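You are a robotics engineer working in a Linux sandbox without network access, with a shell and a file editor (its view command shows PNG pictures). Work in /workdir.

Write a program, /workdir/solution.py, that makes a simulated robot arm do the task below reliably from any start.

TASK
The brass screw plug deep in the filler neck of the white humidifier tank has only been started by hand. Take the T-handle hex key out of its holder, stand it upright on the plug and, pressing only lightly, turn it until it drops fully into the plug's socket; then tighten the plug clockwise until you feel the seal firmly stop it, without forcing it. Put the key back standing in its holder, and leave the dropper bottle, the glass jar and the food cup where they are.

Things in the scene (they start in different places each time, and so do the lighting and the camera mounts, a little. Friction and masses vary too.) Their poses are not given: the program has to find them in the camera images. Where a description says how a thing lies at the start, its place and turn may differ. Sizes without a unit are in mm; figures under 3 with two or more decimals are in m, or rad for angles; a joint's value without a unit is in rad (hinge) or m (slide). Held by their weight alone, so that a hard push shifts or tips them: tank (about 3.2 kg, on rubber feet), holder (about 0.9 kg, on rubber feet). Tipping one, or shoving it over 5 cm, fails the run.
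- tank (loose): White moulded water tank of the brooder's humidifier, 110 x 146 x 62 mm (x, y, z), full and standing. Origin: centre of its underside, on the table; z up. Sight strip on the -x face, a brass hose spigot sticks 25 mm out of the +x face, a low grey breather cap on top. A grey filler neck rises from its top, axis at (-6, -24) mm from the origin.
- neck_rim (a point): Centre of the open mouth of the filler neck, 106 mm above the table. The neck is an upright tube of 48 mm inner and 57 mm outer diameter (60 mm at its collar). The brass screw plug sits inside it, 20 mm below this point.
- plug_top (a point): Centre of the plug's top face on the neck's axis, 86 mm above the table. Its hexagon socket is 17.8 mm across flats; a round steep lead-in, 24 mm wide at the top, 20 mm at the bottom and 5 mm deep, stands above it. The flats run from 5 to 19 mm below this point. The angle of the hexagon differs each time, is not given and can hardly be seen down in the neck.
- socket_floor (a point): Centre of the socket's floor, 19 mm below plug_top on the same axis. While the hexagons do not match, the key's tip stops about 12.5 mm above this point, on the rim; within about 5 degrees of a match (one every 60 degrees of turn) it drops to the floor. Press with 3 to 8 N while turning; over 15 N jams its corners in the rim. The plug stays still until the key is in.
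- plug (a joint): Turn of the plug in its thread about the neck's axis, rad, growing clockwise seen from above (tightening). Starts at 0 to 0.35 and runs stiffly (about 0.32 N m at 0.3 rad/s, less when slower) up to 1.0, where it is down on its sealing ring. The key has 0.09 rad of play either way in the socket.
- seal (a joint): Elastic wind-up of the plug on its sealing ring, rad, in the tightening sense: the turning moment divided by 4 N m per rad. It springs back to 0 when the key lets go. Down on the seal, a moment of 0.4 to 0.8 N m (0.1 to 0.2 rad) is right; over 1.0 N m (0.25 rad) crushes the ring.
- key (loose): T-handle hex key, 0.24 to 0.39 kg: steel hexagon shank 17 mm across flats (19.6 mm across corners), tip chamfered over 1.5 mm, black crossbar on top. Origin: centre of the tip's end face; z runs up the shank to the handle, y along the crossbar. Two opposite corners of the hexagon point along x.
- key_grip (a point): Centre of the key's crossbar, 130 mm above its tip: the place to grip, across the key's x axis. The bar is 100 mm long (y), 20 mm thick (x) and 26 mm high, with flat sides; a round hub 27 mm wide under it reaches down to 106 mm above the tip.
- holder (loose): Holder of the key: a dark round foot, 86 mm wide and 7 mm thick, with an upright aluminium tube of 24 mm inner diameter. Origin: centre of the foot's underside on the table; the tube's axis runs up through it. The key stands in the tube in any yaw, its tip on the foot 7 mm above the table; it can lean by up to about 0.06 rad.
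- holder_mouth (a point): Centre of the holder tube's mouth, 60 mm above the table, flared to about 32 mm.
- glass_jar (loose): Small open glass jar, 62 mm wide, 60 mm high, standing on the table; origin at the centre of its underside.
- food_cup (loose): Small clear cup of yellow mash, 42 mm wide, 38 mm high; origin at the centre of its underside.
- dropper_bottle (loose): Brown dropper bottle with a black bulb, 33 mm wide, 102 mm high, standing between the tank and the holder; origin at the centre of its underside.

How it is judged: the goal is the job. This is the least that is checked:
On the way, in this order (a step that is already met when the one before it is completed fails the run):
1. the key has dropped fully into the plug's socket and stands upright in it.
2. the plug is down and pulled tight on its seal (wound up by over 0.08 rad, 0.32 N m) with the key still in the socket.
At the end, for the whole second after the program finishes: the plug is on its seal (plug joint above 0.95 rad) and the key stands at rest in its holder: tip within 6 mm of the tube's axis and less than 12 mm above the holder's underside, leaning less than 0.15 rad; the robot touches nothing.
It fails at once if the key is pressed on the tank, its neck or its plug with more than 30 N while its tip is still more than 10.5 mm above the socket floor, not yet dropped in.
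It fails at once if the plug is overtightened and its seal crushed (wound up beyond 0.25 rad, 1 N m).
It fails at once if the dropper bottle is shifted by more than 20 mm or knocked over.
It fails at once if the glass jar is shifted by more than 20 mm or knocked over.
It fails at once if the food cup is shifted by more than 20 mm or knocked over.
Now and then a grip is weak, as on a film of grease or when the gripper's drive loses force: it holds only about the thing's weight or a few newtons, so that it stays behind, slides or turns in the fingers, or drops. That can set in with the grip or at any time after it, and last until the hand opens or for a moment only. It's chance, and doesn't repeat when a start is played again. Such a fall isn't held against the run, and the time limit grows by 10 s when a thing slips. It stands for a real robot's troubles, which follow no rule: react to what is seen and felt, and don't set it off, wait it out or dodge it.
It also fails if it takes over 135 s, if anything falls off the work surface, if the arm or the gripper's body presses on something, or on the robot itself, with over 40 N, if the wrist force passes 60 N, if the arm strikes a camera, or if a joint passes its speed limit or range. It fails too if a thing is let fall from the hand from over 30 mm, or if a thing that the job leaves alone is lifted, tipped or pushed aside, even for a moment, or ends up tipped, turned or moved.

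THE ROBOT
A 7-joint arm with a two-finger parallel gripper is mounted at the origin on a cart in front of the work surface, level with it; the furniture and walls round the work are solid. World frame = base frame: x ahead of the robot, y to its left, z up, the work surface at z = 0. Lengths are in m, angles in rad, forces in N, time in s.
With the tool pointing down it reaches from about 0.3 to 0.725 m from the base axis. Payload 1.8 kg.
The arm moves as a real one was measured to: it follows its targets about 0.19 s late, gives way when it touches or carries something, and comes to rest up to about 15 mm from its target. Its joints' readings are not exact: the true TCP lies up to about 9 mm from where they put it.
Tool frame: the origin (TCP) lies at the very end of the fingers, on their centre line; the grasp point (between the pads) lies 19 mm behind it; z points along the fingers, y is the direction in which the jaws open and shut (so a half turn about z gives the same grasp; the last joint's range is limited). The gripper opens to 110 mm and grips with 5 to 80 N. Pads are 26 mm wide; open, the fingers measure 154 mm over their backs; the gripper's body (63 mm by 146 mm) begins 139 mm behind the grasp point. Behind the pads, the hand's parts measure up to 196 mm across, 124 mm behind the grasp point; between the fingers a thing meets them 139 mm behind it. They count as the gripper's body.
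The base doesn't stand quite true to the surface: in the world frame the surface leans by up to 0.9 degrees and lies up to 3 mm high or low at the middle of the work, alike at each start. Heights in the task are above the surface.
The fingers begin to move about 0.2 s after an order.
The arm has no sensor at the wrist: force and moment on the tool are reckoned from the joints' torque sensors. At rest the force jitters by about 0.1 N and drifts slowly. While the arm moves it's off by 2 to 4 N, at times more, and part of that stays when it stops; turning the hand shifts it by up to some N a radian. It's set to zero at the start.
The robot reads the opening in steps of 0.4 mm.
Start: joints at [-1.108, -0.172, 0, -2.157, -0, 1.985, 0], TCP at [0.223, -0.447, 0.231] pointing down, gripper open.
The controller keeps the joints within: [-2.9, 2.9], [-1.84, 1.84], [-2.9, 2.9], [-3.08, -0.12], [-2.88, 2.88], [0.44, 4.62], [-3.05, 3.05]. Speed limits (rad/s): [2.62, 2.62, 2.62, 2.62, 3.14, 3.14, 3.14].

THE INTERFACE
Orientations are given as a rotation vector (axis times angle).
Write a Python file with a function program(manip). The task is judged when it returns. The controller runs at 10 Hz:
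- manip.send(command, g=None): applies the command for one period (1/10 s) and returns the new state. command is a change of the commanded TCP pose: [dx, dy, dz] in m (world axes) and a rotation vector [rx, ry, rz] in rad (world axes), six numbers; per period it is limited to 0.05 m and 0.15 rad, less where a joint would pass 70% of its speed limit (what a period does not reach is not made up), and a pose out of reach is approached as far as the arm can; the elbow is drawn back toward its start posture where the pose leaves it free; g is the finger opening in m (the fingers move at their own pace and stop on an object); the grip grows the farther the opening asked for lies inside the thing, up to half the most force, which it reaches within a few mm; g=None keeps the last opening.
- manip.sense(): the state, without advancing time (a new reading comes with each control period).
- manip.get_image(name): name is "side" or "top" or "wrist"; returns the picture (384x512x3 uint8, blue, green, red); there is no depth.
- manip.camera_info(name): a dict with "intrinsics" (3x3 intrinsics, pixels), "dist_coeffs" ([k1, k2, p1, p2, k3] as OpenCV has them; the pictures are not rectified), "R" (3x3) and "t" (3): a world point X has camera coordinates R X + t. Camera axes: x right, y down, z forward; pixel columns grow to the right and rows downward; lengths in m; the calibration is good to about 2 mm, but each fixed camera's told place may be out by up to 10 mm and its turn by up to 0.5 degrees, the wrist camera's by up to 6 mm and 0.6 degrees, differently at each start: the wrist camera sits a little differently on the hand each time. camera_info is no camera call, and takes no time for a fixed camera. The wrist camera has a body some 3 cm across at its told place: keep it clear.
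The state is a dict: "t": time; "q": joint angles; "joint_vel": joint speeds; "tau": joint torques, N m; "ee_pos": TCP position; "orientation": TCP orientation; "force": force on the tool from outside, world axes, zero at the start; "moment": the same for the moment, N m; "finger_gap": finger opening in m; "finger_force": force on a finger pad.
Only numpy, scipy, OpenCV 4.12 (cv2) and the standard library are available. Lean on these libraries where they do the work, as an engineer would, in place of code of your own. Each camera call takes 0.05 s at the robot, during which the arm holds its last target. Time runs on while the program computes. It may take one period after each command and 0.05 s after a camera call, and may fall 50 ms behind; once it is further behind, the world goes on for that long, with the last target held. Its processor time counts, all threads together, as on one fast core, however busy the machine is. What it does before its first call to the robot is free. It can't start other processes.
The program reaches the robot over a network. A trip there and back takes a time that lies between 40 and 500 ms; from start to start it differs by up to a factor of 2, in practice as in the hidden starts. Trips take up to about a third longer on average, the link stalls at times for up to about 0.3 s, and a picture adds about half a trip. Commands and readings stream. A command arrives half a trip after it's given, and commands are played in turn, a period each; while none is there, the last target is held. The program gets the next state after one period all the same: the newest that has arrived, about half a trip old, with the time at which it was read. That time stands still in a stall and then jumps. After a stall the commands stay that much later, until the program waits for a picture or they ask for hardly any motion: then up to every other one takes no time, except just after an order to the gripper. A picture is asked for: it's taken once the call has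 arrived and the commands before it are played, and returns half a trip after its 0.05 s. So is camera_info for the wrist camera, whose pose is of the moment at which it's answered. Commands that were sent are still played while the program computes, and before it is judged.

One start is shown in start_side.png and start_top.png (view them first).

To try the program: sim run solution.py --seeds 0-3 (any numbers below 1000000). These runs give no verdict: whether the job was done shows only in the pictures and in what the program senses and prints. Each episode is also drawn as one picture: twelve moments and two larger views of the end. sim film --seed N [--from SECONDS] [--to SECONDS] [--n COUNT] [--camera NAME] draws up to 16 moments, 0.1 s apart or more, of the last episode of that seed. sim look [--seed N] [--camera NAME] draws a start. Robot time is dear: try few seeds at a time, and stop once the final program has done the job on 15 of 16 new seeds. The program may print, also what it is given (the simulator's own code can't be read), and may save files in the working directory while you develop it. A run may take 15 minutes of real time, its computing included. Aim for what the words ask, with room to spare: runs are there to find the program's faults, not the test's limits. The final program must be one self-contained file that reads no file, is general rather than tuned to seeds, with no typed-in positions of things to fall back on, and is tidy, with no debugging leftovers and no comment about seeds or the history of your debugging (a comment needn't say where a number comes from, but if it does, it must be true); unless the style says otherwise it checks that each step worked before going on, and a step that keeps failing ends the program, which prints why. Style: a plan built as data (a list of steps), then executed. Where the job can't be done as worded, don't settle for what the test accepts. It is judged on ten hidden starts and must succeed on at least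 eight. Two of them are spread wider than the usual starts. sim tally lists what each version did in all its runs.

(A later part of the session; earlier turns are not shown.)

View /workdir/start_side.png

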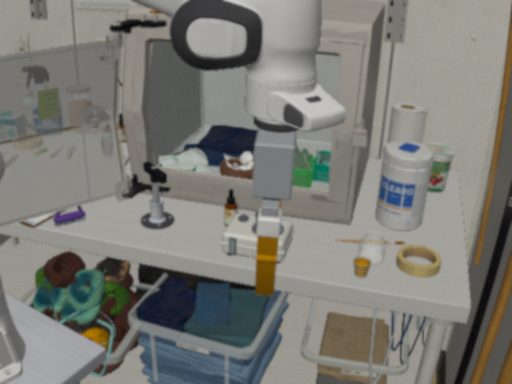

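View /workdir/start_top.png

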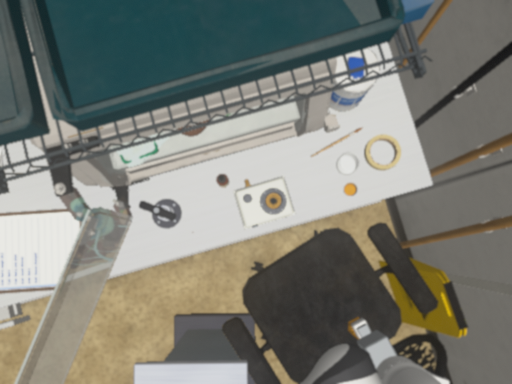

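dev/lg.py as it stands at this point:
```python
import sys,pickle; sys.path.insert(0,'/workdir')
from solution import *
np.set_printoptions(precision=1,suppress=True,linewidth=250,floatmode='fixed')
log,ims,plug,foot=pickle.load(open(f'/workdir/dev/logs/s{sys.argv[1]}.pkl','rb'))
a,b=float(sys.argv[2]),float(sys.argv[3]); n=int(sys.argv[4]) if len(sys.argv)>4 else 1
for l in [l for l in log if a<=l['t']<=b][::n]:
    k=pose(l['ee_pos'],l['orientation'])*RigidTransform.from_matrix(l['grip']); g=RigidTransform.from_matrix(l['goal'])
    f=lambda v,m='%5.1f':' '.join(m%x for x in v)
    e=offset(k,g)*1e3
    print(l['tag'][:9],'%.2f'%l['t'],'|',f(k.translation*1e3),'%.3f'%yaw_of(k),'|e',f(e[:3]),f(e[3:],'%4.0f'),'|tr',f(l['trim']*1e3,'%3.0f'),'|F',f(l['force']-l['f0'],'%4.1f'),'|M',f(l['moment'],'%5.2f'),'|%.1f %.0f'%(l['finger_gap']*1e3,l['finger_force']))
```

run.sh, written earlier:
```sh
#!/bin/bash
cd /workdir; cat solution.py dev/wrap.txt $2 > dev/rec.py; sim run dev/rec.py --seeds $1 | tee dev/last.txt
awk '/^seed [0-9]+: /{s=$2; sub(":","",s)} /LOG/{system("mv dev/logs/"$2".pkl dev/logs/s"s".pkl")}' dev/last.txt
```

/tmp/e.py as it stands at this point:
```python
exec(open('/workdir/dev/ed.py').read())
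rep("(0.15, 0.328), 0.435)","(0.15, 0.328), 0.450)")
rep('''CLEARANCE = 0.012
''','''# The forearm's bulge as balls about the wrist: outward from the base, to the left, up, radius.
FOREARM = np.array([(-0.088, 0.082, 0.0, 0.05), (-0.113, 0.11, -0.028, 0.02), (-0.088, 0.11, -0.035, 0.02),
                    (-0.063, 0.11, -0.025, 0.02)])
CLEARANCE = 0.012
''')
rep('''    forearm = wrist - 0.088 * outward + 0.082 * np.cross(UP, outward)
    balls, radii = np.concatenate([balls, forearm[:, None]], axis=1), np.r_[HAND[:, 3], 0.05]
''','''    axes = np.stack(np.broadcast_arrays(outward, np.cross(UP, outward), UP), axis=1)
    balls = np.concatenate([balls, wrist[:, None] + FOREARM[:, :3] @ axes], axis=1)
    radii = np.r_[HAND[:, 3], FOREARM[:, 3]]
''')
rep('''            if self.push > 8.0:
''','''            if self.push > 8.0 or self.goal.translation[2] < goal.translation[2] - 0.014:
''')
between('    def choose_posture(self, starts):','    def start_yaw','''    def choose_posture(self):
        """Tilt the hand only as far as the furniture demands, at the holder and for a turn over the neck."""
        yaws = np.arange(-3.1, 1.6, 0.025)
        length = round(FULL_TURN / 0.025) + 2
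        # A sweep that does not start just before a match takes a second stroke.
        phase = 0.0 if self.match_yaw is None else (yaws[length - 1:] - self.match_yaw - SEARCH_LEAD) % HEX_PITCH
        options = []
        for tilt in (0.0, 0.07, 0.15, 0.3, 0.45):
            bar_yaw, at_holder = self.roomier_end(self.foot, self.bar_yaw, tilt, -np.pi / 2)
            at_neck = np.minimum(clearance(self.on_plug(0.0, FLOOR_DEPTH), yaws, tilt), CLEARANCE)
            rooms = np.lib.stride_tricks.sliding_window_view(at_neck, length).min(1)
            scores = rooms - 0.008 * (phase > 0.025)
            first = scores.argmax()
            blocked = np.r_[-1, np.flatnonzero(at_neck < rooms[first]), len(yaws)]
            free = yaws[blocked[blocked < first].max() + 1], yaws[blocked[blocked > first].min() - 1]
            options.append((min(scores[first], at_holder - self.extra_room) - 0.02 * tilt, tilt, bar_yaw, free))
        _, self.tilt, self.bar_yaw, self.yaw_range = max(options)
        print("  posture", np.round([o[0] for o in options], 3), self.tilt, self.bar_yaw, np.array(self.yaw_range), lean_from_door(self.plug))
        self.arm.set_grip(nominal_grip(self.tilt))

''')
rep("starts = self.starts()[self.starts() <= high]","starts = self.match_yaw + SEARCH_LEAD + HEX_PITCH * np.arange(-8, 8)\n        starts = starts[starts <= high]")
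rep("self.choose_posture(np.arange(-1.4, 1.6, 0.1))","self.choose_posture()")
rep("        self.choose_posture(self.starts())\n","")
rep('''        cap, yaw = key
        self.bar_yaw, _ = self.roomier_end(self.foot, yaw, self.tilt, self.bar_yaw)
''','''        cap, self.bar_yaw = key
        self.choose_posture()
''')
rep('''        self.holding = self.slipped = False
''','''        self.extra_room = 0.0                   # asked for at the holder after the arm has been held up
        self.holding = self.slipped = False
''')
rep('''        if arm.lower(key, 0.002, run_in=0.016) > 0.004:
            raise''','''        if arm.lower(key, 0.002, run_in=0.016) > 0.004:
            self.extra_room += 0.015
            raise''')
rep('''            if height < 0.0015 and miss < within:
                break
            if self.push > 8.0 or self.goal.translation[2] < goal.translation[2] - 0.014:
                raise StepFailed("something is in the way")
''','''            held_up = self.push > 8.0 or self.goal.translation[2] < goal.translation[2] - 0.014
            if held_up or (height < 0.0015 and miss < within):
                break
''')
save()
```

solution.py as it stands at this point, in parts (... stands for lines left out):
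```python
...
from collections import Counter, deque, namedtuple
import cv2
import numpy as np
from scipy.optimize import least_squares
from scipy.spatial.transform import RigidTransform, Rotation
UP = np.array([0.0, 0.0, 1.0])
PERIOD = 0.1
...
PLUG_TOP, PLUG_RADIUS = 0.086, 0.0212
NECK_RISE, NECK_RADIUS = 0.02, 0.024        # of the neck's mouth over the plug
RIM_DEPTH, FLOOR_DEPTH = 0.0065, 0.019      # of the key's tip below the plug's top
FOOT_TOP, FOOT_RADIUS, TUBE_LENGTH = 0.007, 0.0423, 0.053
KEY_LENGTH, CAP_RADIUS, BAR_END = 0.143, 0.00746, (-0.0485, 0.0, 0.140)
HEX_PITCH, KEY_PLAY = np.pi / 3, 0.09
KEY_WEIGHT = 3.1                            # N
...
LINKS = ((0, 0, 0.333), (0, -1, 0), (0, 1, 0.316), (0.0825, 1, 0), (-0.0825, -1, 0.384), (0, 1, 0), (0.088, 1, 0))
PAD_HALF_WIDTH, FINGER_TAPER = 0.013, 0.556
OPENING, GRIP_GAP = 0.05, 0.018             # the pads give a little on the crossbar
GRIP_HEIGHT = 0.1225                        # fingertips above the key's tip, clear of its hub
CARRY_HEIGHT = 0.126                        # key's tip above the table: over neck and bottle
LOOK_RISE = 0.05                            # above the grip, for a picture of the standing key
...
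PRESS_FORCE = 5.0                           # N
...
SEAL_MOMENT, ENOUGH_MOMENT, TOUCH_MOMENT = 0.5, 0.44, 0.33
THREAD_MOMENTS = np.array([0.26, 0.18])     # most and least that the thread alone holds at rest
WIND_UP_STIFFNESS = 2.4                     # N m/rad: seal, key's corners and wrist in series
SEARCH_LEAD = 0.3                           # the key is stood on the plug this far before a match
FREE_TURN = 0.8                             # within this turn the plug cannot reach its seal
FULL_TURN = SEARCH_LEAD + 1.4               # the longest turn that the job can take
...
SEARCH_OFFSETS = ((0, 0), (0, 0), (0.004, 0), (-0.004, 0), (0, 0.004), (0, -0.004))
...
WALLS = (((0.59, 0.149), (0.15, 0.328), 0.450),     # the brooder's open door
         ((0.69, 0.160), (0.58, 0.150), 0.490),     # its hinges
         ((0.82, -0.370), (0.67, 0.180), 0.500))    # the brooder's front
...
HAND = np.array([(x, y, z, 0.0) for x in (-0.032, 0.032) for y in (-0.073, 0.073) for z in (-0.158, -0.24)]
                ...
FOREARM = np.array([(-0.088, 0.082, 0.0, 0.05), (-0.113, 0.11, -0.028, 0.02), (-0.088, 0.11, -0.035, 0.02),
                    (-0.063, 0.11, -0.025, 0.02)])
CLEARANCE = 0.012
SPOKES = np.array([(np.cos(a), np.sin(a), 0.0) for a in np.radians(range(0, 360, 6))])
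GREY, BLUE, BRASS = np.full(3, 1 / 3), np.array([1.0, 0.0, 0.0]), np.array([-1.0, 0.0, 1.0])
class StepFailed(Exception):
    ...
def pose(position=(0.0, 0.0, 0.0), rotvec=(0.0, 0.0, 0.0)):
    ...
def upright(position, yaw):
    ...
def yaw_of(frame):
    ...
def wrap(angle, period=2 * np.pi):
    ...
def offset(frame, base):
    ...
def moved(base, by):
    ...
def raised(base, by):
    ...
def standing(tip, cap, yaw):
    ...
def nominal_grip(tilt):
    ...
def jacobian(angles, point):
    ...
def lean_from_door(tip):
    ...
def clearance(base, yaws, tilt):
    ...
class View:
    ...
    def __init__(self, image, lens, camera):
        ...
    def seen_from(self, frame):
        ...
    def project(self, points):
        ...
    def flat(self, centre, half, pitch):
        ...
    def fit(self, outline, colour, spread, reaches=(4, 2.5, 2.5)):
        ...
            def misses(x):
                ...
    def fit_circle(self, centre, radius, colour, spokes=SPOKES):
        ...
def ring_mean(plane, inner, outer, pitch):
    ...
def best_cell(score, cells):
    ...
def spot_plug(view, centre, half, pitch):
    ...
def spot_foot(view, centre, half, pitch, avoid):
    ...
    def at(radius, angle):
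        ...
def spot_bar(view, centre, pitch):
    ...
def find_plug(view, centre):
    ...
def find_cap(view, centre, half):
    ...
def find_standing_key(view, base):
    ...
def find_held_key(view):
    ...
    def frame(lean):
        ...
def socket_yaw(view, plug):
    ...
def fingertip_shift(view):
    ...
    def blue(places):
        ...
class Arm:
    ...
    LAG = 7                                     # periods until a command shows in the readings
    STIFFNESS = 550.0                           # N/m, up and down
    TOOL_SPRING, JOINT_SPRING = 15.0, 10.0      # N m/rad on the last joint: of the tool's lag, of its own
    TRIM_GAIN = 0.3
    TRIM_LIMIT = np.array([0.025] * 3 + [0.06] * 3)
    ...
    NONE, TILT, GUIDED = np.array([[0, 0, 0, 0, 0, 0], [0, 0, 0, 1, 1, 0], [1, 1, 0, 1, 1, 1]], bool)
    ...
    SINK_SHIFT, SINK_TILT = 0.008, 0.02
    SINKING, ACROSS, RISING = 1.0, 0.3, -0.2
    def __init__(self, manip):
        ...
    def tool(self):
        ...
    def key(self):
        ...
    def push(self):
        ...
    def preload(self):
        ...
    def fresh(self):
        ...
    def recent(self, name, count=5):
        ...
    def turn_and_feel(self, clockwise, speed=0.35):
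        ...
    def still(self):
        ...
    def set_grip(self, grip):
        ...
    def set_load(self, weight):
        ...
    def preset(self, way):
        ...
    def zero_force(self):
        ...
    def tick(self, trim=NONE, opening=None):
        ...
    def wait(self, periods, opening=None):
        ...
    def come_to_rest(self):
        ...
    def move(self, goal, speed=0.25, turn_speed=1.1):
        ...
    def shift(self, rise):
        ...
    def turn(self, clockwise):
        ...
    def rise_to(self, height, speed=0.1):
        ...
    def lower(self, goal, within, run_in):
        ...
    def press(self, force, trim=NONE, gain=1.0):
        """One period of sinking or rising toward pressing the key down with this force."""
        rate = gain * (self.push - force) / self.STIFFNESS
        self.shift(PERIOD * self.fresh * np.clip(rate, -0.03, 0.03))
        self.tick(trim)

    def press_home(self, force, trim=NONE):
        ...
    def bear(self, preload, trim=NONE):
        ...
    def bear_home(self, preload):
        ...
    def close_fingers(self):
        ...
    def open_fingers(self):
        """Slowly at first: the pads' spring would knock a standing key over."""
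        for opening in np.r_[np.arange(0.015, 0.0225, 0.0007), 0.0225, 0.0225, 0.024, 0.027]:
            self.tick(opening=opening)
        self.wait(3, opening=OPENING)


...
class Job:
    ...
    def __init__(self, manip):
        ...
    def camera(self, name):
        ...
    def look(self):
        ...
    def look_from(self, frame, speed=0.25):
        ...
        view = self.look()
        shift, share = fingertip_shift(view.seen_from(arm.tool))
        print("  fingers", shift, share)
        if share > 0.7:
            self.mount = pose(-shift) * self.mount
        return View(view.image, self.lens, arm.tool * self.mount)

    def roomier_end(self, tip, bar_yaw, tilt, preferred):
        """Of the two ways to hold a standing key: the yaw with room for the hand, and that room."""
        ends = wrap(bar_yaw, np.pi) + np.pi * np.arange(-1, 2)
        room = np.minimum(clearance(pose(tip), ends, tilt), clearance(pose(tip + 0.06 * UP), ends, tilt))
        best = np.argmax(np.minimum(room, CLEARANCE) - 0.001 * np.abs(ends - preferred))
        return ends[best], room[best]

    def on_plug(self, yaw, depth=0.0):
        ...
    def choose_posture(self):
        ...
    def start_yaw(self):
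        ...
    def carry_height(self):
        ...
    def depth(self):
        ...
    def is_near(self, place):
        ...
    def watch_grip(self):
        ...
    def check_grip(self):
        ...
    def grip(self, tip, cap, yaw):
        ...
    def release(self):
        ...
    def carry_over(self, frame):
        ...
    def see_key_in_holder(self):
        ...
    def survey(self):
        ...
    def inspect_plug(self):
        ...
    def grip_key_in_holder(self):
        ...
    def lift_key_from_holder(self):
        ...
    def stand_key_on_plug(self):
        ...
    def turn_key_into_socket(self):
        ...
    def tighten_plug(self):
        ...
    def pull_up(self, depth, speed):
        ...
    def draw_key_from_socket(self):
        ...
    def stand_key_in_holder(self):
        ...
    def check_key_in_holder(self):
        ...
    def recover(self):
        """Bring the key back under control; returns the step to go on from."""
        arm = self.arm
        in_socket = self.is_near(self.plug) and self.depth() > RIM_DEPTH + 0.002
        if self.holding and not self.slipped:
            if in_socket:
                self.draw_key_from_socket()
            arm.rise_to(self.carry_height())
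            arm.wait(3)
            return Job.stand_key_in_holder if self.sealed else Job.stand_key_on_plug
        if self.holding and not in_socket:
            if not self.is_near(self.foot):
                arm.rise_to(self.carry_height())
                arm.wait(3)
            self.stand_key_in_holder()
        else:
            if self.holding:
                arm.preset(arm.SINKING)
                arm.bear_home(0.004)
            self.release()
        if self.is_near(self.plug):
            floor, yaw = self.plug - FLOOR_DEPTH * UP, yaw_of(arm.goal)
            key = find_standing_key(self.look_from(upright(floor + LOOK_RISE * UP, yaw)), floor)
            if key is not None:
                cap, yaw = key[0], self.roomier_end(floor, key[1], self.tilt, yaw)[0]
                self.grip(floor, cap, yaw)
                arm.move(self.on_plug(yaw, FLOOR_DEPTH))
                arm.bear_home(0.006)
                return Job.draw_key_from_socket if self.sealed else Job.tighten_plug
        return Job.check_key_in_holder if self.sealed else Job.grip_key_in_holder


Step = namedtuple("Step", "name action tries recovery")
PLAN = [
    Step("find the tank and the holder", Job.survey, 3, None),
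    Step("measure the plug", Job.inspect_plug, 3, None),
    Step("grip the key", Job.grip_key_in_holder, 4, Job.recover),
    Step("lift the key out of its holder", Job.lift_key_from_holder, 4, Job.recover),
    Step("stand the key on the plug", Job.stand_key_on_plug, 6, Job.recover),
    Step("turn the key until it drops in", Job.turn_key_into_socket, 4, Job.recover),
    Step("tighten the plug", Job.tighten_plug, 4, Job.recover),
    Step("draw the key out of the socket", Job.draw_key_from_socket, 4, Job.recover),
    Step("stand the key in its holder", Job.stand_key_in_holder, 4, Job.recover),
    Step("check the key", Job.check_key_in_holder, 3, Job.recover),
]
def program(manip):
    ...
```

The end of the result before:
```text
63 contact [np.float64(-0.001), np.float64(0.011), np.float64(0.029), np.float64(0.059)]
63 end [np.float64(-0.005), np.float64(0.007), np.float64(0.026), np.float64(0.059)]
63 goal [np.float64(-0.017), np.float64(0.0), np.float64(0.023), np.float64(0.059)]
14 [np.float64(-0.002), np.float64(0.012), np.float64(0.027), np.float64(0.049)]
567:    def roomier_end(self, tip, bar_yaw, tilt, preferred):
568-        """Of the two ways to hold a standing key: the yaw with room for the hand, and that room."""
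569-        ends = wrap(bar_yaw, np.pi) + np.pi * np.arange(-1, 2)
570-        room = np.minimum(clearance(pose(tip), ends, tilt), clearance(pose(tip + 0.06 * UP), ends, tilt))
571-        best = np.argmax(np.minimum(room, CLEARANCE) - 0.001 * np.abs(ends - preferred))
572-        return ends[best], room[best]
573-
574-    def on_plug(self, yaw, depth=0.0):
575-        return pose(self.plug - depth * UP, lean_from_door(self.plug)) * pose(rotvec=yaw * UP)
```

```bash
cd /workdir && cat > /tmp/e.py <<'E'
exec(open('/workdir/dev/ed.py').read())
rep('''    def roomier_end(self, tip, bar_yaw, tilt, preferred):''','''    def roomier_end(self, tip, bar_yaw, tilt):''')
rep("np.abs(ends - preferred))","np.abs(ends - yaw_of(self.arm.goal)))")
rep("self.roomier_end(self.foot, self.bar_yaw, tilt, -np.pi / 2)","self.roomier_end(self.foot, self.bar_yaw, tilt)")
rep("self.roomier_end(floor, key[1], self.tilt, yaw)[0]","self.roomier_end(floor, key[1], self.tilt)[0]")
rep("np.clip(rate, -0.03, 0.03))","np.clip(rate, -0.03 * (self.preload < 0.025), 0.03))")
rep('''        for opening in np.r_[np.arange(0.015, 0.0225, 0.0007), 0.0225, 0.0225, 0.024, 0.027]:
''','''        openings = np.r_[np.arange(0.015, 0.0225, 0.0007), 0.0225, 0.0225, 0.024, 0.027]
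        for opening in openings[openings > self.state["finger_gap"] - 0.003]:
''')
save()
E
python3 /tmp/e.py; dev/run.sh 63; dev/run.sh 23
```

```text
seed 63: ran (68.59 s, 0.47 s of it while the program computed)
  peaks (forces smoothed over 0.04 s; joint_speed as a share of its limit): {'wrist_N': 5.51, 'joint_speed': 0.43}
  printed:
      0.0 s  find the tank and the holder
      survey [ 0.628 -0.334  0.086] [0.571 0.077 0.007] 1.090830782496456 0.4278593 0.5742351 0.6442459
      posture [-0.01   0.008  0.009  0.006  0.003] 0.15 -2.050761871093337 [-3.1    1.575] [ 0. -0. -0.]
      1.0 s  measure the plug
      fingers [-0.0002 -0.0031  0.0001] 1.0
      plug [ 0.6389 -0.3364  0.0827] 1.0
      5.3 s  grip the key
      fingers [ 0.      0.     -0.0002] 1.0
      foot [0.5894 0.0799 0.008 ] 0.8833333333333333
      key [ -1.2   2.  146.2] 1.090830782496456 1.019211 1.0
      posture [-0.017 -0.001  0.009  0.006  0.003] 0.15 -2.050761871093337 [-3.1    1.575] [ 0. -0. -0.]
      lowered [ 0.  -1.9  1.5 -4.8 -0.3  4.2] 18
      gap 0.01773 42.22363173041231
     14.1 s  lift the key out of its holder
      held [-0.8  0.1  1.8] 0.101 0.18181818181818182
     17.1 s  stand the key on the plug
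      held [-0.5  0.1  0.9] -0.008 1.0
      lowered [-0.7  1.  -0.6 -2.  -0.9  1.8] 19
      landing [ 0.0005 -0.0011 -0.0051  0.0024  0.0013  0.0005] 0.00041115025322910337
     25.3 s  turn the key until it drops in
      drop at 0.15561876201624258 3
      held [0.  0.  0.8] 0.006 1.0
      floor [-0.0001 -0.0022 -0.0171  0.0044  0.0022  0.    ]
     28.6 s  tighten the plug
      slack 0.16813035915038918 30.2
      turned 0.800 moment 0.180 slack 0.142
      turned 0.933 moment 0.141 slack 0.142
      turned 1.083 moment 0.132 slack 0.142
      turned 1.236 moment 0.237 slack 0.142
      turned 1.346 moment 0.366 slack 0.142
      turned 1.401 moment 0.403 slack 0.142
      turned 1.442 moment 0.405 slack 0.142
      eased -0.4223892970002273
    Tightened to 0.40 N m.
     46.8 s  draw the key out of the socket
      held [-0.8  0.  -0.9] -0.015 1.0
     51.2 s  stand the key in its holder
      held [-0.1  0.1  0.1] -0.003 1.0
      lowered [-2.4 -0.5  0.6 -2.1  1.1 -6.1] 15
      in holder [ 0.0001  0.0005  0.0014  0.0017 -0.0004 -0.0002]
     64.9 s  check the key
      fingers [-0.0002 -0.0001  0.0006] 0.9583333333333334
      foot [0.5896 0.0802 0.0089] 0.8666666666666667
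      key [  3.1   0.8 144.7] 1.090830782496456 1.0405499 1.0
    The plug is tight and the key is back in its holder.
    LOG 195772
seed 63 drawn, picture: /workdir/pics/film_21_63.png
1 run
seed 23: ran (96.32 s, 0.53 s of it while the program computed)
  peaks (forces smoothed over 0.04 s; joint_speed as a share of its limit): {'wrist_N': 9.82, 'joint_speed': 0.33}
  printed:
      0.0 s  find the tank and the holder
      survey [0.538 0.116 0.086] [ 0.589 -0.199  0.007] 0.8290313946973066 0.4597187 0.5975745 1.0164214
      posture [-0.018 -0.014 -0.008  0.006  0.003] 0.3 -2.3125612588924866 [-2.625 -0.875] [ 0.0462 -0.0188 -0.    ]
      0.7 s  measure the plug
      fingers [-0.0017  0.0008 -0.0072] 1.0
      plug [0.5399 0.1185 0.0851] 1.0
      6.2 s  grip the key
      fingers [-0.0003  0.      0.0017] 1.0
      foot [ 0.5905 -0.2021  0.0069] 0.8333333333333334
      key [ -0.2   0.8 145. ] 0.8726646259971648 1.2845061 1.0
      posture [-0.022 -0.018 -0.017 -0.002 -0.005] 0.3 -2.2689280275926285 [-2.625 -0.9  ] [ 0.0463 -0.0188 -0.    ]
      lowered [ 0.6  0.8  1.3  2.1 -1.3 -1.1] 22
      gap 0.01773 22.188845034780503
     14.7 s  lift the key out of its holder
    Could not lift the key out of its holder: the grip is weak. 16.3
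    Could not lift the key out of its holder: the key has left the fingers. 16.4
     18.9 s  grip the key
      fingers [-0.     -0.      0.0001] 1.0
      foot [ 0.5905 -0.2025  0.0069] 0.85
      key [ -0.1   0.8 144.9] 0.8726646259971648 1.217149 1.0
      posture [-0.022 -0.018 -0.017 -0.002 -0.005] 0.3 -2.2689280275926285 [-2.625 -0.9  ] [ 0.0463 -0.0188 -0.    ]
      lowered [-0.7 -1.   1.2 -3.7  2.5  1.2] 18
      gap 0.016942 39.99828125618584
     24.2 s  lift the key out of its holder
      held [-0.8 -0.1  0.1] -0.01 1.0
     27.1 s  stand the key on the plug
      held [-0.5 -0.   0. ] 0.005 0.9090909090909091
      lowered [-0.2 -0.5  1.3 -1.4  0.3  0.2] 17
      landing [ 0.0009 -0.0007 -0.0039  0.0015 -0.0025 -0.0012] 0.007846225560866421
     34.9 s  turn the key until it drops in
      drop at 0.11965802417033478 3
      held [-0.1 -0.   0.3] 0.007 1.0
      floor [ 0.0011 -0.0024 -0.0167  0.0036  0.0018 -0.0003]
     38.1 s  tighten the plug
      slack 0.36876063284895116 39.4833
      turned 0.800 moment 0.180 slack 0.234
      turned 0.934 moment 0.213 slack 0.234
      turned 1.005 moment 0.230 slack 0.234
      eased -0.5373760858234872
    Could not tighten the plug: the hand has no room to turn on. 50.2
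      held [ 0.7 -0.2  0.8] 0.005 1.0
     54.3 s  stand the key on the plug
      held [-1.  -0.  -1.1] -0.012 1.0
      lowered [-0.5 -0.6  1.3 -1.5 -0.4  0. ] 20
      landing [ 0.0004 -0.0015 -0.0066 -0.0001 -0.0017  0.0002] 0.008492220081951343
     62.3 s  turn the key until it drops in
      drop at 0.09836492412128461 3
      held [-0.4  0.1 -0.2] -0.009 1.0
      floor [ 0.0021 -0.0018 -0.0195 -0.0033 -0.001  -0.0006]
     65.7 s  tighten the plug
      slack 0.2723013110017783 67.1
      turned 0.208 moment 0.209 slack 0.272
      turned 0.330 moment 0.266 slack 0.272
      turned 0.427 moment 0.269 slack 0.272
      turned 0.524 moment 0.418 slack 0.272
      turned 0.558 moment 0.450 slack 0.272
      eased -0.20558346816973333
    Tightened to 0.45 N m.
     76.5 s  draw the key out of the socket
      held [-0.1 -0.1 -0.1] -0.001 1.0
     79.9 s  stand the key in its holder
      held [ 0.3 -0.1  0.3] -0.003 1.0
      lowered [-1.2 -0.5  1.3 -2.4  2.4  0.6] 16
      in holder [ 0.0015  0.0003 -0.      0.0012 -0.0044 -0.0008]
     93.2 s  check the key
      fingers [ 0. -0. -0.] 0.9166666666666666
      foot [ 0.5906 -0.2023  0.0067] 0.85
      key [ -0.5  -0.3 144.9] 0.8726646259971648 1.2100351 1.0
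    The plug is tight and the key is back in its holder.
    LOG 229088
seed 23 drawn, picture: /workdir/pics/film_22_23.png
1 run
```

```bash
cd /workdir && python3 dev/lg.py 23 13.6 18.5 1 | cut -c1-42,108-; python3 dev/lg.py 63 28 47 4
```

```bash
cd /workdir && sim film --seed 23 --from 14.4 --to 17.4 --n 9 --camera wrist
```

```text
grip the  13.66 | 591.4 -200.6   8.4 -2.27 |F  0.8  0.4  0.3 |M -0.49  0.42 -0.46 |50.0 0
grip the  13.76 | 591.4 -200.5   8.2 -2.27 |F  0.8  0.3  0.2 |M -0.45  0.45 -0.47 |50.0 0
grip the  13.84 | 591.4 -200.4   8.1 -2.27 |F  0.7  0.2  0.1 |M -0.46  0.44 -0.47 |50.0 0
grip the  13.96 | 591.5 -200.4   7.8 -2.27 |F  0.5 -0.0  0.2 |M -0.44  0.45 -0.53 |50.0 0
grip the  14.06 | 591.5 -200.3   7.6 -2.27 |F  0.7 -0.2  0.2 |M -0.46  0.43 -0.56 |50.0 0
grip the  14.16 | 591.5 -200.2   7.4 -2.27 |F  0.5  0.0  0.2 |M -0.47  0.44 -0.53 |50.0 0
grip the  14.26 | 591.6 -200.2   7.3 -2.27 |F  0.8 -0.1 -0.0 |M -0.44  0.46 -0.54 |50.0 0
grip the  14.36 | 591.6 -200.2   7.3 -2.27 |F  0.7 -0.1  0.2 |M -0.45  0.45 -0.54 |38.2 0
grip the  14.46 | 591.8 -200.3   7.3 -2.27 |F  0.5  0.1  0.7 |M -0.41  0.46 -0.52 |17.7 40
grip the  14.56 | 591.8 -200.3   7.3 -2.27 |F  0.5  0.2  0.2 |M -0.50  0.45 -0.53 |17.7 40
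grip the  14.66 | 591.8 -200.3   7.3 -2.27 |F  0.6  0.0  0.1 |M -0.49  0.44 -0.52 |17.7 22
lift the  14.76 | 590.9 -201.3   6.9 -2.27 |F  0.5  0.1  0.1 |M -0.49  0.44 -0.52 |18.1 21
lift the  14.85 | 590.9 -201.3   6.9 -2.27 |F  0.5  0.2  0.3 |M -0.49  0.44 -0.52 |18.1 20
lift the  14.95 | 590.9 -201.3   6.9 -2.27 |F  0.7  0.0  0.1 |M -0.49  0.44 -0.51 |18.1 20
lift the  15.06 | 590.9 -201.3   6.9 -2.27 |F  0.7 -0.1  0.2 |M -0.48  0.45 -0.52 |18.1 20
lift the  15.16 | 590.9 -201.3   6.9 -2.26 |F  0.6  0.0  0.4 |M -0.47  0.42 -0.49 |18.1 20
lift the  15.26 | 590.9 -201.3   6.9 -2.26 |F  1.0  0.1  0.3 |M -0.50  0.44 -0.47 |18.1 20
lift the  15.35 | 591.0 -201.4   7.0 -2.26 |F  1.0  0.2 -0.9 |M -0.57  0.51 -0.47 |18.1 20
lift the  15.46 | 590.8 -201.5   7.4 -2.26 |F  0.9  0.5 -1.4 |M -0.67  0.50 -0.43 |18.1 20
lift the  15.56 | 590.7 -201.5   8.9 -2.26 |F  0.4  0.8 -1.8 |M -0.60  0.59 -0.45 |17.7 20
lift the  15.66 | 591.0 -201.6  12.2 -2.26 |F -0.0  0.6 -2.4 |M -0.55  0.63 -0.53 |17.7 20
lift the  15.76 | 591.4 -201.6  16.8 -2.26 |F -0.3 -0.0 -2.7 |M -0.48  0.68 -0.63 |16.9 20
lift the  15.87 | 591.7 -201.7  22.2 -2.26 |F -0.2 -0.1 -2.7 |M -0.44  0.69 -0.67 |13.4 20
recover 16.36 | 594.1 -202.1  36.1 -2.265 F  1.3 -0.7  1.6 |M -0.37  0.56 -0.44 |0.4 0
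recover 16.47 | 594.0 -202.0  36.1 -2.264 F  1.4 -0.6  1.7 |M -0.38  0.57 -0.43 |0.4 0
recover 16.56 | 594.0 -202.0  36.1 -2.264 F  1.5 -0.7  1.8 |M -0.37  0.56 -0.45 |0.4 0
recover 16.65 | 594.0 -202.0  36.1 -2.264 F  1.5 -0.6  1.6 |M -0.37  0.56 -0.45 |0.4 0
recover 16.77 | 594.1 -201.9  36.1 -2.264 F  1.4 -0.7  1.5 |M -0.38  0.57 -0.44 |0.4 0
recover 16.86 | 594.1 -201.8  36.2 -2.264 F  1.4 -0.8  1.6 |M -0.36  0.58 -0.44 |11.0 0
recover 16.96 | 594.1 -201.8  36.1 -2.264 F  1.3 -0.6  1.5 |M -0.37  0.57 -0.44 |15.0 0
recover 17.05 | 594.1 -201.8  36.1 -2.264 F  1.5 -0.7  1.8 |M -0.37  0.57 -0.44 |16.2 0
recover 17.16 | 594.1 -201.7  36.1 -2.264 F  1.3 -0.6  1.6 |M -0.37  0.56 -0.45 |16.9 0
recover 17.27 | 594.1 -201.8  36.1 -2.264 F  1.4 -0.6  1.8 |M -0.37  0.57 -0.44 |17.7 0
recover 17.35 | 594.1 -201.8  36.1 -2.264 F  1.4 -0.7  1.6 |M -0.37  0.56 -0.45 |18.1 0
recover 17.46 | 594.2 -201.7  36.2 -2.264 F  1.4 -0.7  1.6 |M -0.37  0.56 -0.44 |18.9 0
recover 17.55 | 594.1 -201.7  36.1 -2.264 F  1.4 -0.6  1.8 |M -0.37  0.58 -0.43 |19.7 0
recover 17.65 | 594.2 -201.7  36.2 -2.264 F  1.5 -0.7  1.7 |M -0.38  0.57 -0.43 |20.5 0
recover 17.74 | 594.2 -201.7  36.2 -2.264 F  1.3 -0.7  1.6 |M -0.39  0.56 -0.43 |20.9 0
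recover 17.86 | 594.2 -201.7  36.2 -2.264 F  1.5 -0.7  1.7 |M -0.38  0.56 -0.44 |21.7 0
recover 17.97 | 594.2 -201.7  36.2 -2.264 F  1.5 -0.6  1.8 |M -0.37  0.57 -0.46 |22.5 0
recover 18.06 | 594.2 -201.7  36.2 -2.264 F  1.2 -0.5  1.8 |M -0.39  0.57 -0.46 |22.5 0
recover 18.16 | 594.2 -201.7  36.2 -2.264 F  1.4 -0.5  1.8 |M -0.38  0.56 -0.45 |23.6 0
recover 18.25 | 594.2 -201.6  36.2 -2.264 F  1.4 -0.7  1.8 |M -0.38  0.56 -0.45 |26.0 0
recover 18.36 | 594.2 -201.6  36.2 -2.264 F  1.5 -0.6  1.6 |M -0.38  0.58 -0.45 |40.2 0
recover 18.46 | 594.2 -201.6  36.2 -2.264 F  1.3 -0.7  1.7 |M -0.38  0.57 -0.46 |48.9 0
tighten t 28.68 | 638.8 -338.6  65.7 -1.279 |e   0.0  -2.7   5.0    1    1  -16 |tr   6  -7   6  16  -2  15 |F -0.1  0.3  7.2 |M  0.21 -0.15 -0.02 |17.7 42
tighten t 29.06 | 638.8 -338.5  65.7 -1.278 |e   0.1  -2.6   5.0    1    1   10 |tr   6  -7   6  16  -2  15 |F  0.1  0.2  7.3 |M  0.12 -0.09 -0.00 |17.7 42
tighten t 29.49 | 639.1 -338.2  65.7 -1.268 |e   0.4  -2.3   5.0    3   -1   45 |tr   6  -7   6  16  -2  15 |F -0.5 -0.1  6.4 |M -0.06  0.04  0.00 |17.7 42
tighten t 29.89 | 638.9 -338.5  65.7 -1.286 |e   0.1  -2.6   5.0    2    1   27 |tr   6  -7   6  16  -2  15 |F  0.5  0.6  6.9 |M  0.16 -0.10 -0.01 |17.7 42
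tighten t 30.29 | 638.9 -338.4  65.7 -1.289 |e   0.1  -2.5   4.9    3    0   25 |tr   6  -7   6  16  -2  15 |F  0.6  0.5  6.8 |M  0.11 -0.08  0.00 |17.7 42
tighten t 30.68 | 638.8 -338.4  65.7 -1.290 |e   0.1  -2.5   4.9    4   -0   59 |tr   6  -7   6  16  -2  15 |F  0.7  0.2  6.9 |M  0.07 -0.03  0.02 |17.7 42
tighten t 31.07 | 638.9 -338.7  65.7 -1.304 |e   0.2  -2.7   4.9    3    0  120 |tr   6  -7   6  16  -2  15 |F  0.9  0.5  6.8 |M  0.20 -0.05  0.04 |17.7 42
tighten t 31.49 | 638.9 -338.9  65.7 -1.360 |e   0.1  -3.0   4.9   -0    3  173 |tr   6  -7   6  16  -2  15 |F  0.6  0.6  6.4 |M  0.40 -0.17  0.03 |17.7 42
tighten t 31.88 | 638.5 -338.6  65.7 -1.450 |e  -0.2  -2.7   4.9    1    5  212 |tr   6  -7   6  16  -2  15 |F  0.3  1.7  5.5 |M  0.24 -0.14 -0.07 |17.7 42
tighten t 32.27 | 638.3 -338.3  65.7 -1.562 |e  -0.4  -2.4   4.9    2    6  236 |tr   6  -7   6  16  -2  15 |F -0.4  1.4  6.5 |M  0.00  0.07  0.08 |17.7 42
tighten t 32.69 | 638.0 -338.3  65.7 -1.695 |e  -0.7  -2.4   4.9    2    8  228 |tr   6  -7   6  16  -2  15 |F -0.2  1.1  6.8 |M  0.05  0.25  0.26 |17.7 42
tighten t 33.08 | 637.6 -338.2  65.7 -1.822 |e  -1.1  -2.2   5.0    3    9  202 |tr   6  -7   6  16  -2  15 |F  1.0  0.8  5.6 |M  0.06  0.19  0.29 |17.7 42
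tighten t 33.49 | 637.3 -338.1  65.7 -1.938 |e  -1.4  -2.1   5.0    4   10  152 |tr   6  -7   6  16  -2  15 |F  0.5  0.8  5.7 |M  0.06  0.14  0.27 |17.7 42
tighten t 33.89 | 637.0 -338.0  65.8 -2.023 |e  -1.7  -2.0   5.1    3   12   90 |tr   6  -7   6  16  -2  15 |F -0.2 -0.2  6.8 |M  0.20  0.14  0.42 |17.7 42
tighten t 34.29 | 636.8 -337.9  65.8 -2.068 |e  -1.9  -2.0   5.1    3   12   45 |tr   6  -7   6  16  -2  15 |F -0.4  0.0  6.8 |M  0.31 -0.01  0.41 |17.7 42
tighten t 34.69 | 636.7 -338.0  65.8 -2.078 |e  -2.0  -2.1   5.1    3   13   35 |tr   6  -7   6  16  -2  15 |F -0.6  0.3  6.5 |M  0.33 -0.11  0.35 |17.7 42
tighten t 35.09 | 636.7 -338.0  65.8 -2.079 |e  -2.0  -2.1   5.1    3   13   59 |tr   6  -7   6  16  -2  15 |F -0.6  0.3  6.4 |M  0.33 -0.11  0.36 |17.7 42
tighten t 35.49 | 636.8 -337.9  65.8 -2.084 |e  -2.0  -1.9   5.1    4   12  156 |tr   6  -7   6  16  -2  15 |F -0.7  0.2  6.8 |M  0.27 -0.00  0.36 |17.7 42
tighten t 35.86 | 636.6 -337.9  65.9 -2.154 |e  -2.1  -2.0   5.1    5   14   93 |tr   6  -7   6  16  -2  15 |F -1.3  1.8  5.8 |M  0.28 -0.20  0.32 |17.7 42
tighten t 36.29 | 636.5 -337.8  65.9 -2.209 |e  -2.3  -1.8   5.2    4   14   37 |tr   6  -7   6  16  -2  15 |F -0.6  0.4  6.3 |M  0.32 -0.14  0.40 |17.7 42
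tighten t 36.68 | 636.5 -337.6  65.9 -2.213 |e  -2.2  -1.7   5.2    4   14   33 |tr   6  -7   6  16  -2  15 |F -0.7 -0.1  6.2 |M  0.21 -0.05  0.39 |17.7 42
tighten t 37.09 | 636.6 -337.5  65.9 -2.215 |e  -2.1  -1.5   5.2    6   13  107 |tr   6  -7   6  16  -2  15 |F -0.8 -0.2  6.3 |M  0.13  0.01  0.38 |17.7 42
tighten t 37.49 | 636.6 -337.5  65.9 -2.244 |e  -2.2  -1.5   5.2    8   13  152 |tr   6  -7   6  16  -2  15 |F -0.5 -0.5  6.0 |M  0.27  0.07  0.49 |17.7 42
tighten t 37.89 | 636.4 -337.3  66.0 -2.337 |e  -2.4  -1.4   5.2   10   14   59 |tr   6  -7   6  16  -2  15 |F  0.0 -0.1  5.0 |M  0.25 -0.08  0.45 |17.7 42
tighten t 38.29 | 636.4 -337.2  66.0 -2.362 |e  -2.4  -1.2   5.2   10   14   34 |tr   6  -7   6  16  -2  15 |F -0.5 -0.0  5.4 |M  0.13 -0.08  0.36 |17.7 42
tighten t 38.68 | 636.5 -337.1  66.0 -2.364 |e  -2.3  -1.1   5.3   10   13   37 |tr   6  -7   6  16  -2  15 |F -0.6 -0.1  5.6 |M  0.03 -0.01  0.34 |17.7 42
tighten t 39.07 | 636.5 -337.0  66.0 -2.365 |e  -2.2  -1.1   5.3   10   13  137 |tr   6  -7   6  16  -2  15 |F -0.7 -0.2  5.3 |M -0.06  0.05  0.34 |17.7 42
tighten t 39.48 | 636.5 -336.9  66.0 -2.414 |e  -2.3  -1.0   5.3   13   13  135 |tr   6  -7   6  16  -2  15 |F -1.0  0.7  5.4 |M  0.03  0.06  0.37 |17.7 42
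tighten t 39.88 | 636.3 -336.6  66.1 -2.503 |e  -2.4  -0.7   5.3   15   13   46 |tr   6  -7   6  16  -2  15 |F -0.2  0.7  5.8 |M  0.08  0.14  0.31 |17.7 42
tighten t 40.26 | 636.4 -336.5  66.1 -2.514 |e  -2.4  -0.6   5.4   15   12   35 |tr   6  -7   6  16  -2  15 |F -0.3  0.5  5.9 |M -0.01  0.16  0.37 |17.7 42
tighten t 40.68 | 636.4 -336.4  66.1 -2.515 |e  -2.3  -0.5   5.4   16   11  116 |tr   6  -7   6  16  -2  15 |F -0.4  0.3  6.0 |M -0.09  0.25  0.34 |17.7 42
tighten t 41.09 | 636.7 -336.2  66.1 -2.550 |e  -2.1  -0.3   5.4   18   11  108 |tr   6  -7   6  16  -2  15 |F -0.6  0.3  6.9 |M  0.08  0.32  0.46 |17.7 42
tighten t 41.48 | 637.0 -335.8  66.2 -2.615 |e  -1.7   0.1   5.4   20   10   44 |tr   6  -7   6  16  -2  15 |F -0.5 -0.7  6.0 |M -0.16  0.26  0.57 |17.7 42
tighten t 41.89 | 637.0 -335.8  66.2 -2.620 |e  -1.7   0.1   5.5   20   10   39 |tr   6  -7   6  16  -2  15 |F -0.3 -0.8  6.0 |M -0.13  0.23  0.56 |17.7 42
tighten t 42.29 | 637.2 -335.7  66.2 -2.620 |e  -1.6   0.2   5.5   20    9   94 |tr   6  -7   6  16  -2  15 |F -0.6 -0.8  5.9 |M -0.19  0.27  0.58 |17.7 42
tighten t 42.67 | 637.3 -335.7  66.2 -2.649 |e  -1.5   0.3   5.5   22    9   66 |tr   6  -7   6  16  -2  15 |F -0.3 -0.8  6.2 |M -0.11  0.33  0.58 |17.7 42
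tighten t 43.08 | 637.2 -335.6  66.3 -2.674 |e  -1.5   0.3   5.5   22    9   40 |tr   6  -7   6  16  -2  15 |F -0.1 -2.0  5.8 |M -0.05  0.28  0.68 |17.7 43
tighten t 43.49 | 637.3 -335.6  66.3 -2.675 |e  -1.5   0.3   5.5   21    9   80 |tr   6  -7   6  16  -2  15 |F -0.1 -1.9  5.8 |M -0.08  0.32  0.64 |17.7 43
tighten t 43.88 | 637.3 -335.6  66.3 -2.690 |e  -1.5   0.3   5.5   22   10   64 |tr   6  -7   6  16  -2  15 |F -0.2 -1.7  6.0 |M -0.03  0.32  0.68 |17.7 43
tighten t 44.29 | 637.3 -335.5  66.3 -2.714 |e  -1.5   0.4   5.6   22   10   41 |tr   6  -7   6  16  -2  15 |F -0.7 -2.0  6.2 |M -0.02  0.26  0.70 |17.7 43
tighten t 44.69 | 637.3 -335.5  66.3 -2.715 |e  -1.5   0.4   5.6   21   10   14 |tr   6  -7   6  16  -2  15 |F -0.7 -2.0  6.0 |M -0.04  0.23  0.73 |17.7 43
tighten t 45.06 | 637.2 -335.5  66.3 -2.714 |e  -1.5   0.4   5.6   19   13 -157 |tr   6  -7   6  16  -2  15 |F -0.6 -1.8  6.1 |M -0.11  0.24  0.69 |17.7 43
tighten t 45.48 | 638.1 -335.9  66.4 -2.639 |e  -0.6   0.0   5.6    8    9 -277 |tr   6  -7   6  16  -2  15 |F -2.2 -1.6  5.7 |M  0.06  0.45  0.60 |17.7 42
tighten t 45.86 | 638.2 -335.8  66.3 -2.468 |e  -0.5   0.1   5.5    2   -5 -162 |tr   6  -7   6  16  -2  15 |F  0.5 -1.3  4.8 |M -0.23  0.13  0.14 |17.7 42
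tighten t 46.29 | 638.3 -336.1  66.1 -2.326 |e  -0.4  -0.1   5.3    1   -7  -20 |tr   6  -7   6  16  -2  15 |F  0.5 -1.0  4.7 |M -0.17  0.25  0.07 |17.7 42
tighten t 46.69 | 638.4 -336.1  66.1 -2.314 |e  -0.4  -0.2   5.4    1   -7   -7 |tr   6  -7   6  16  -2  15 |F  0.4 -0.9  4.3 |M -0.20  0.30  0.06 |17.7 42
```

```text
picture: /workdir/pics/part_5_23.png
```

View /workdir/pics/part_5_23.png

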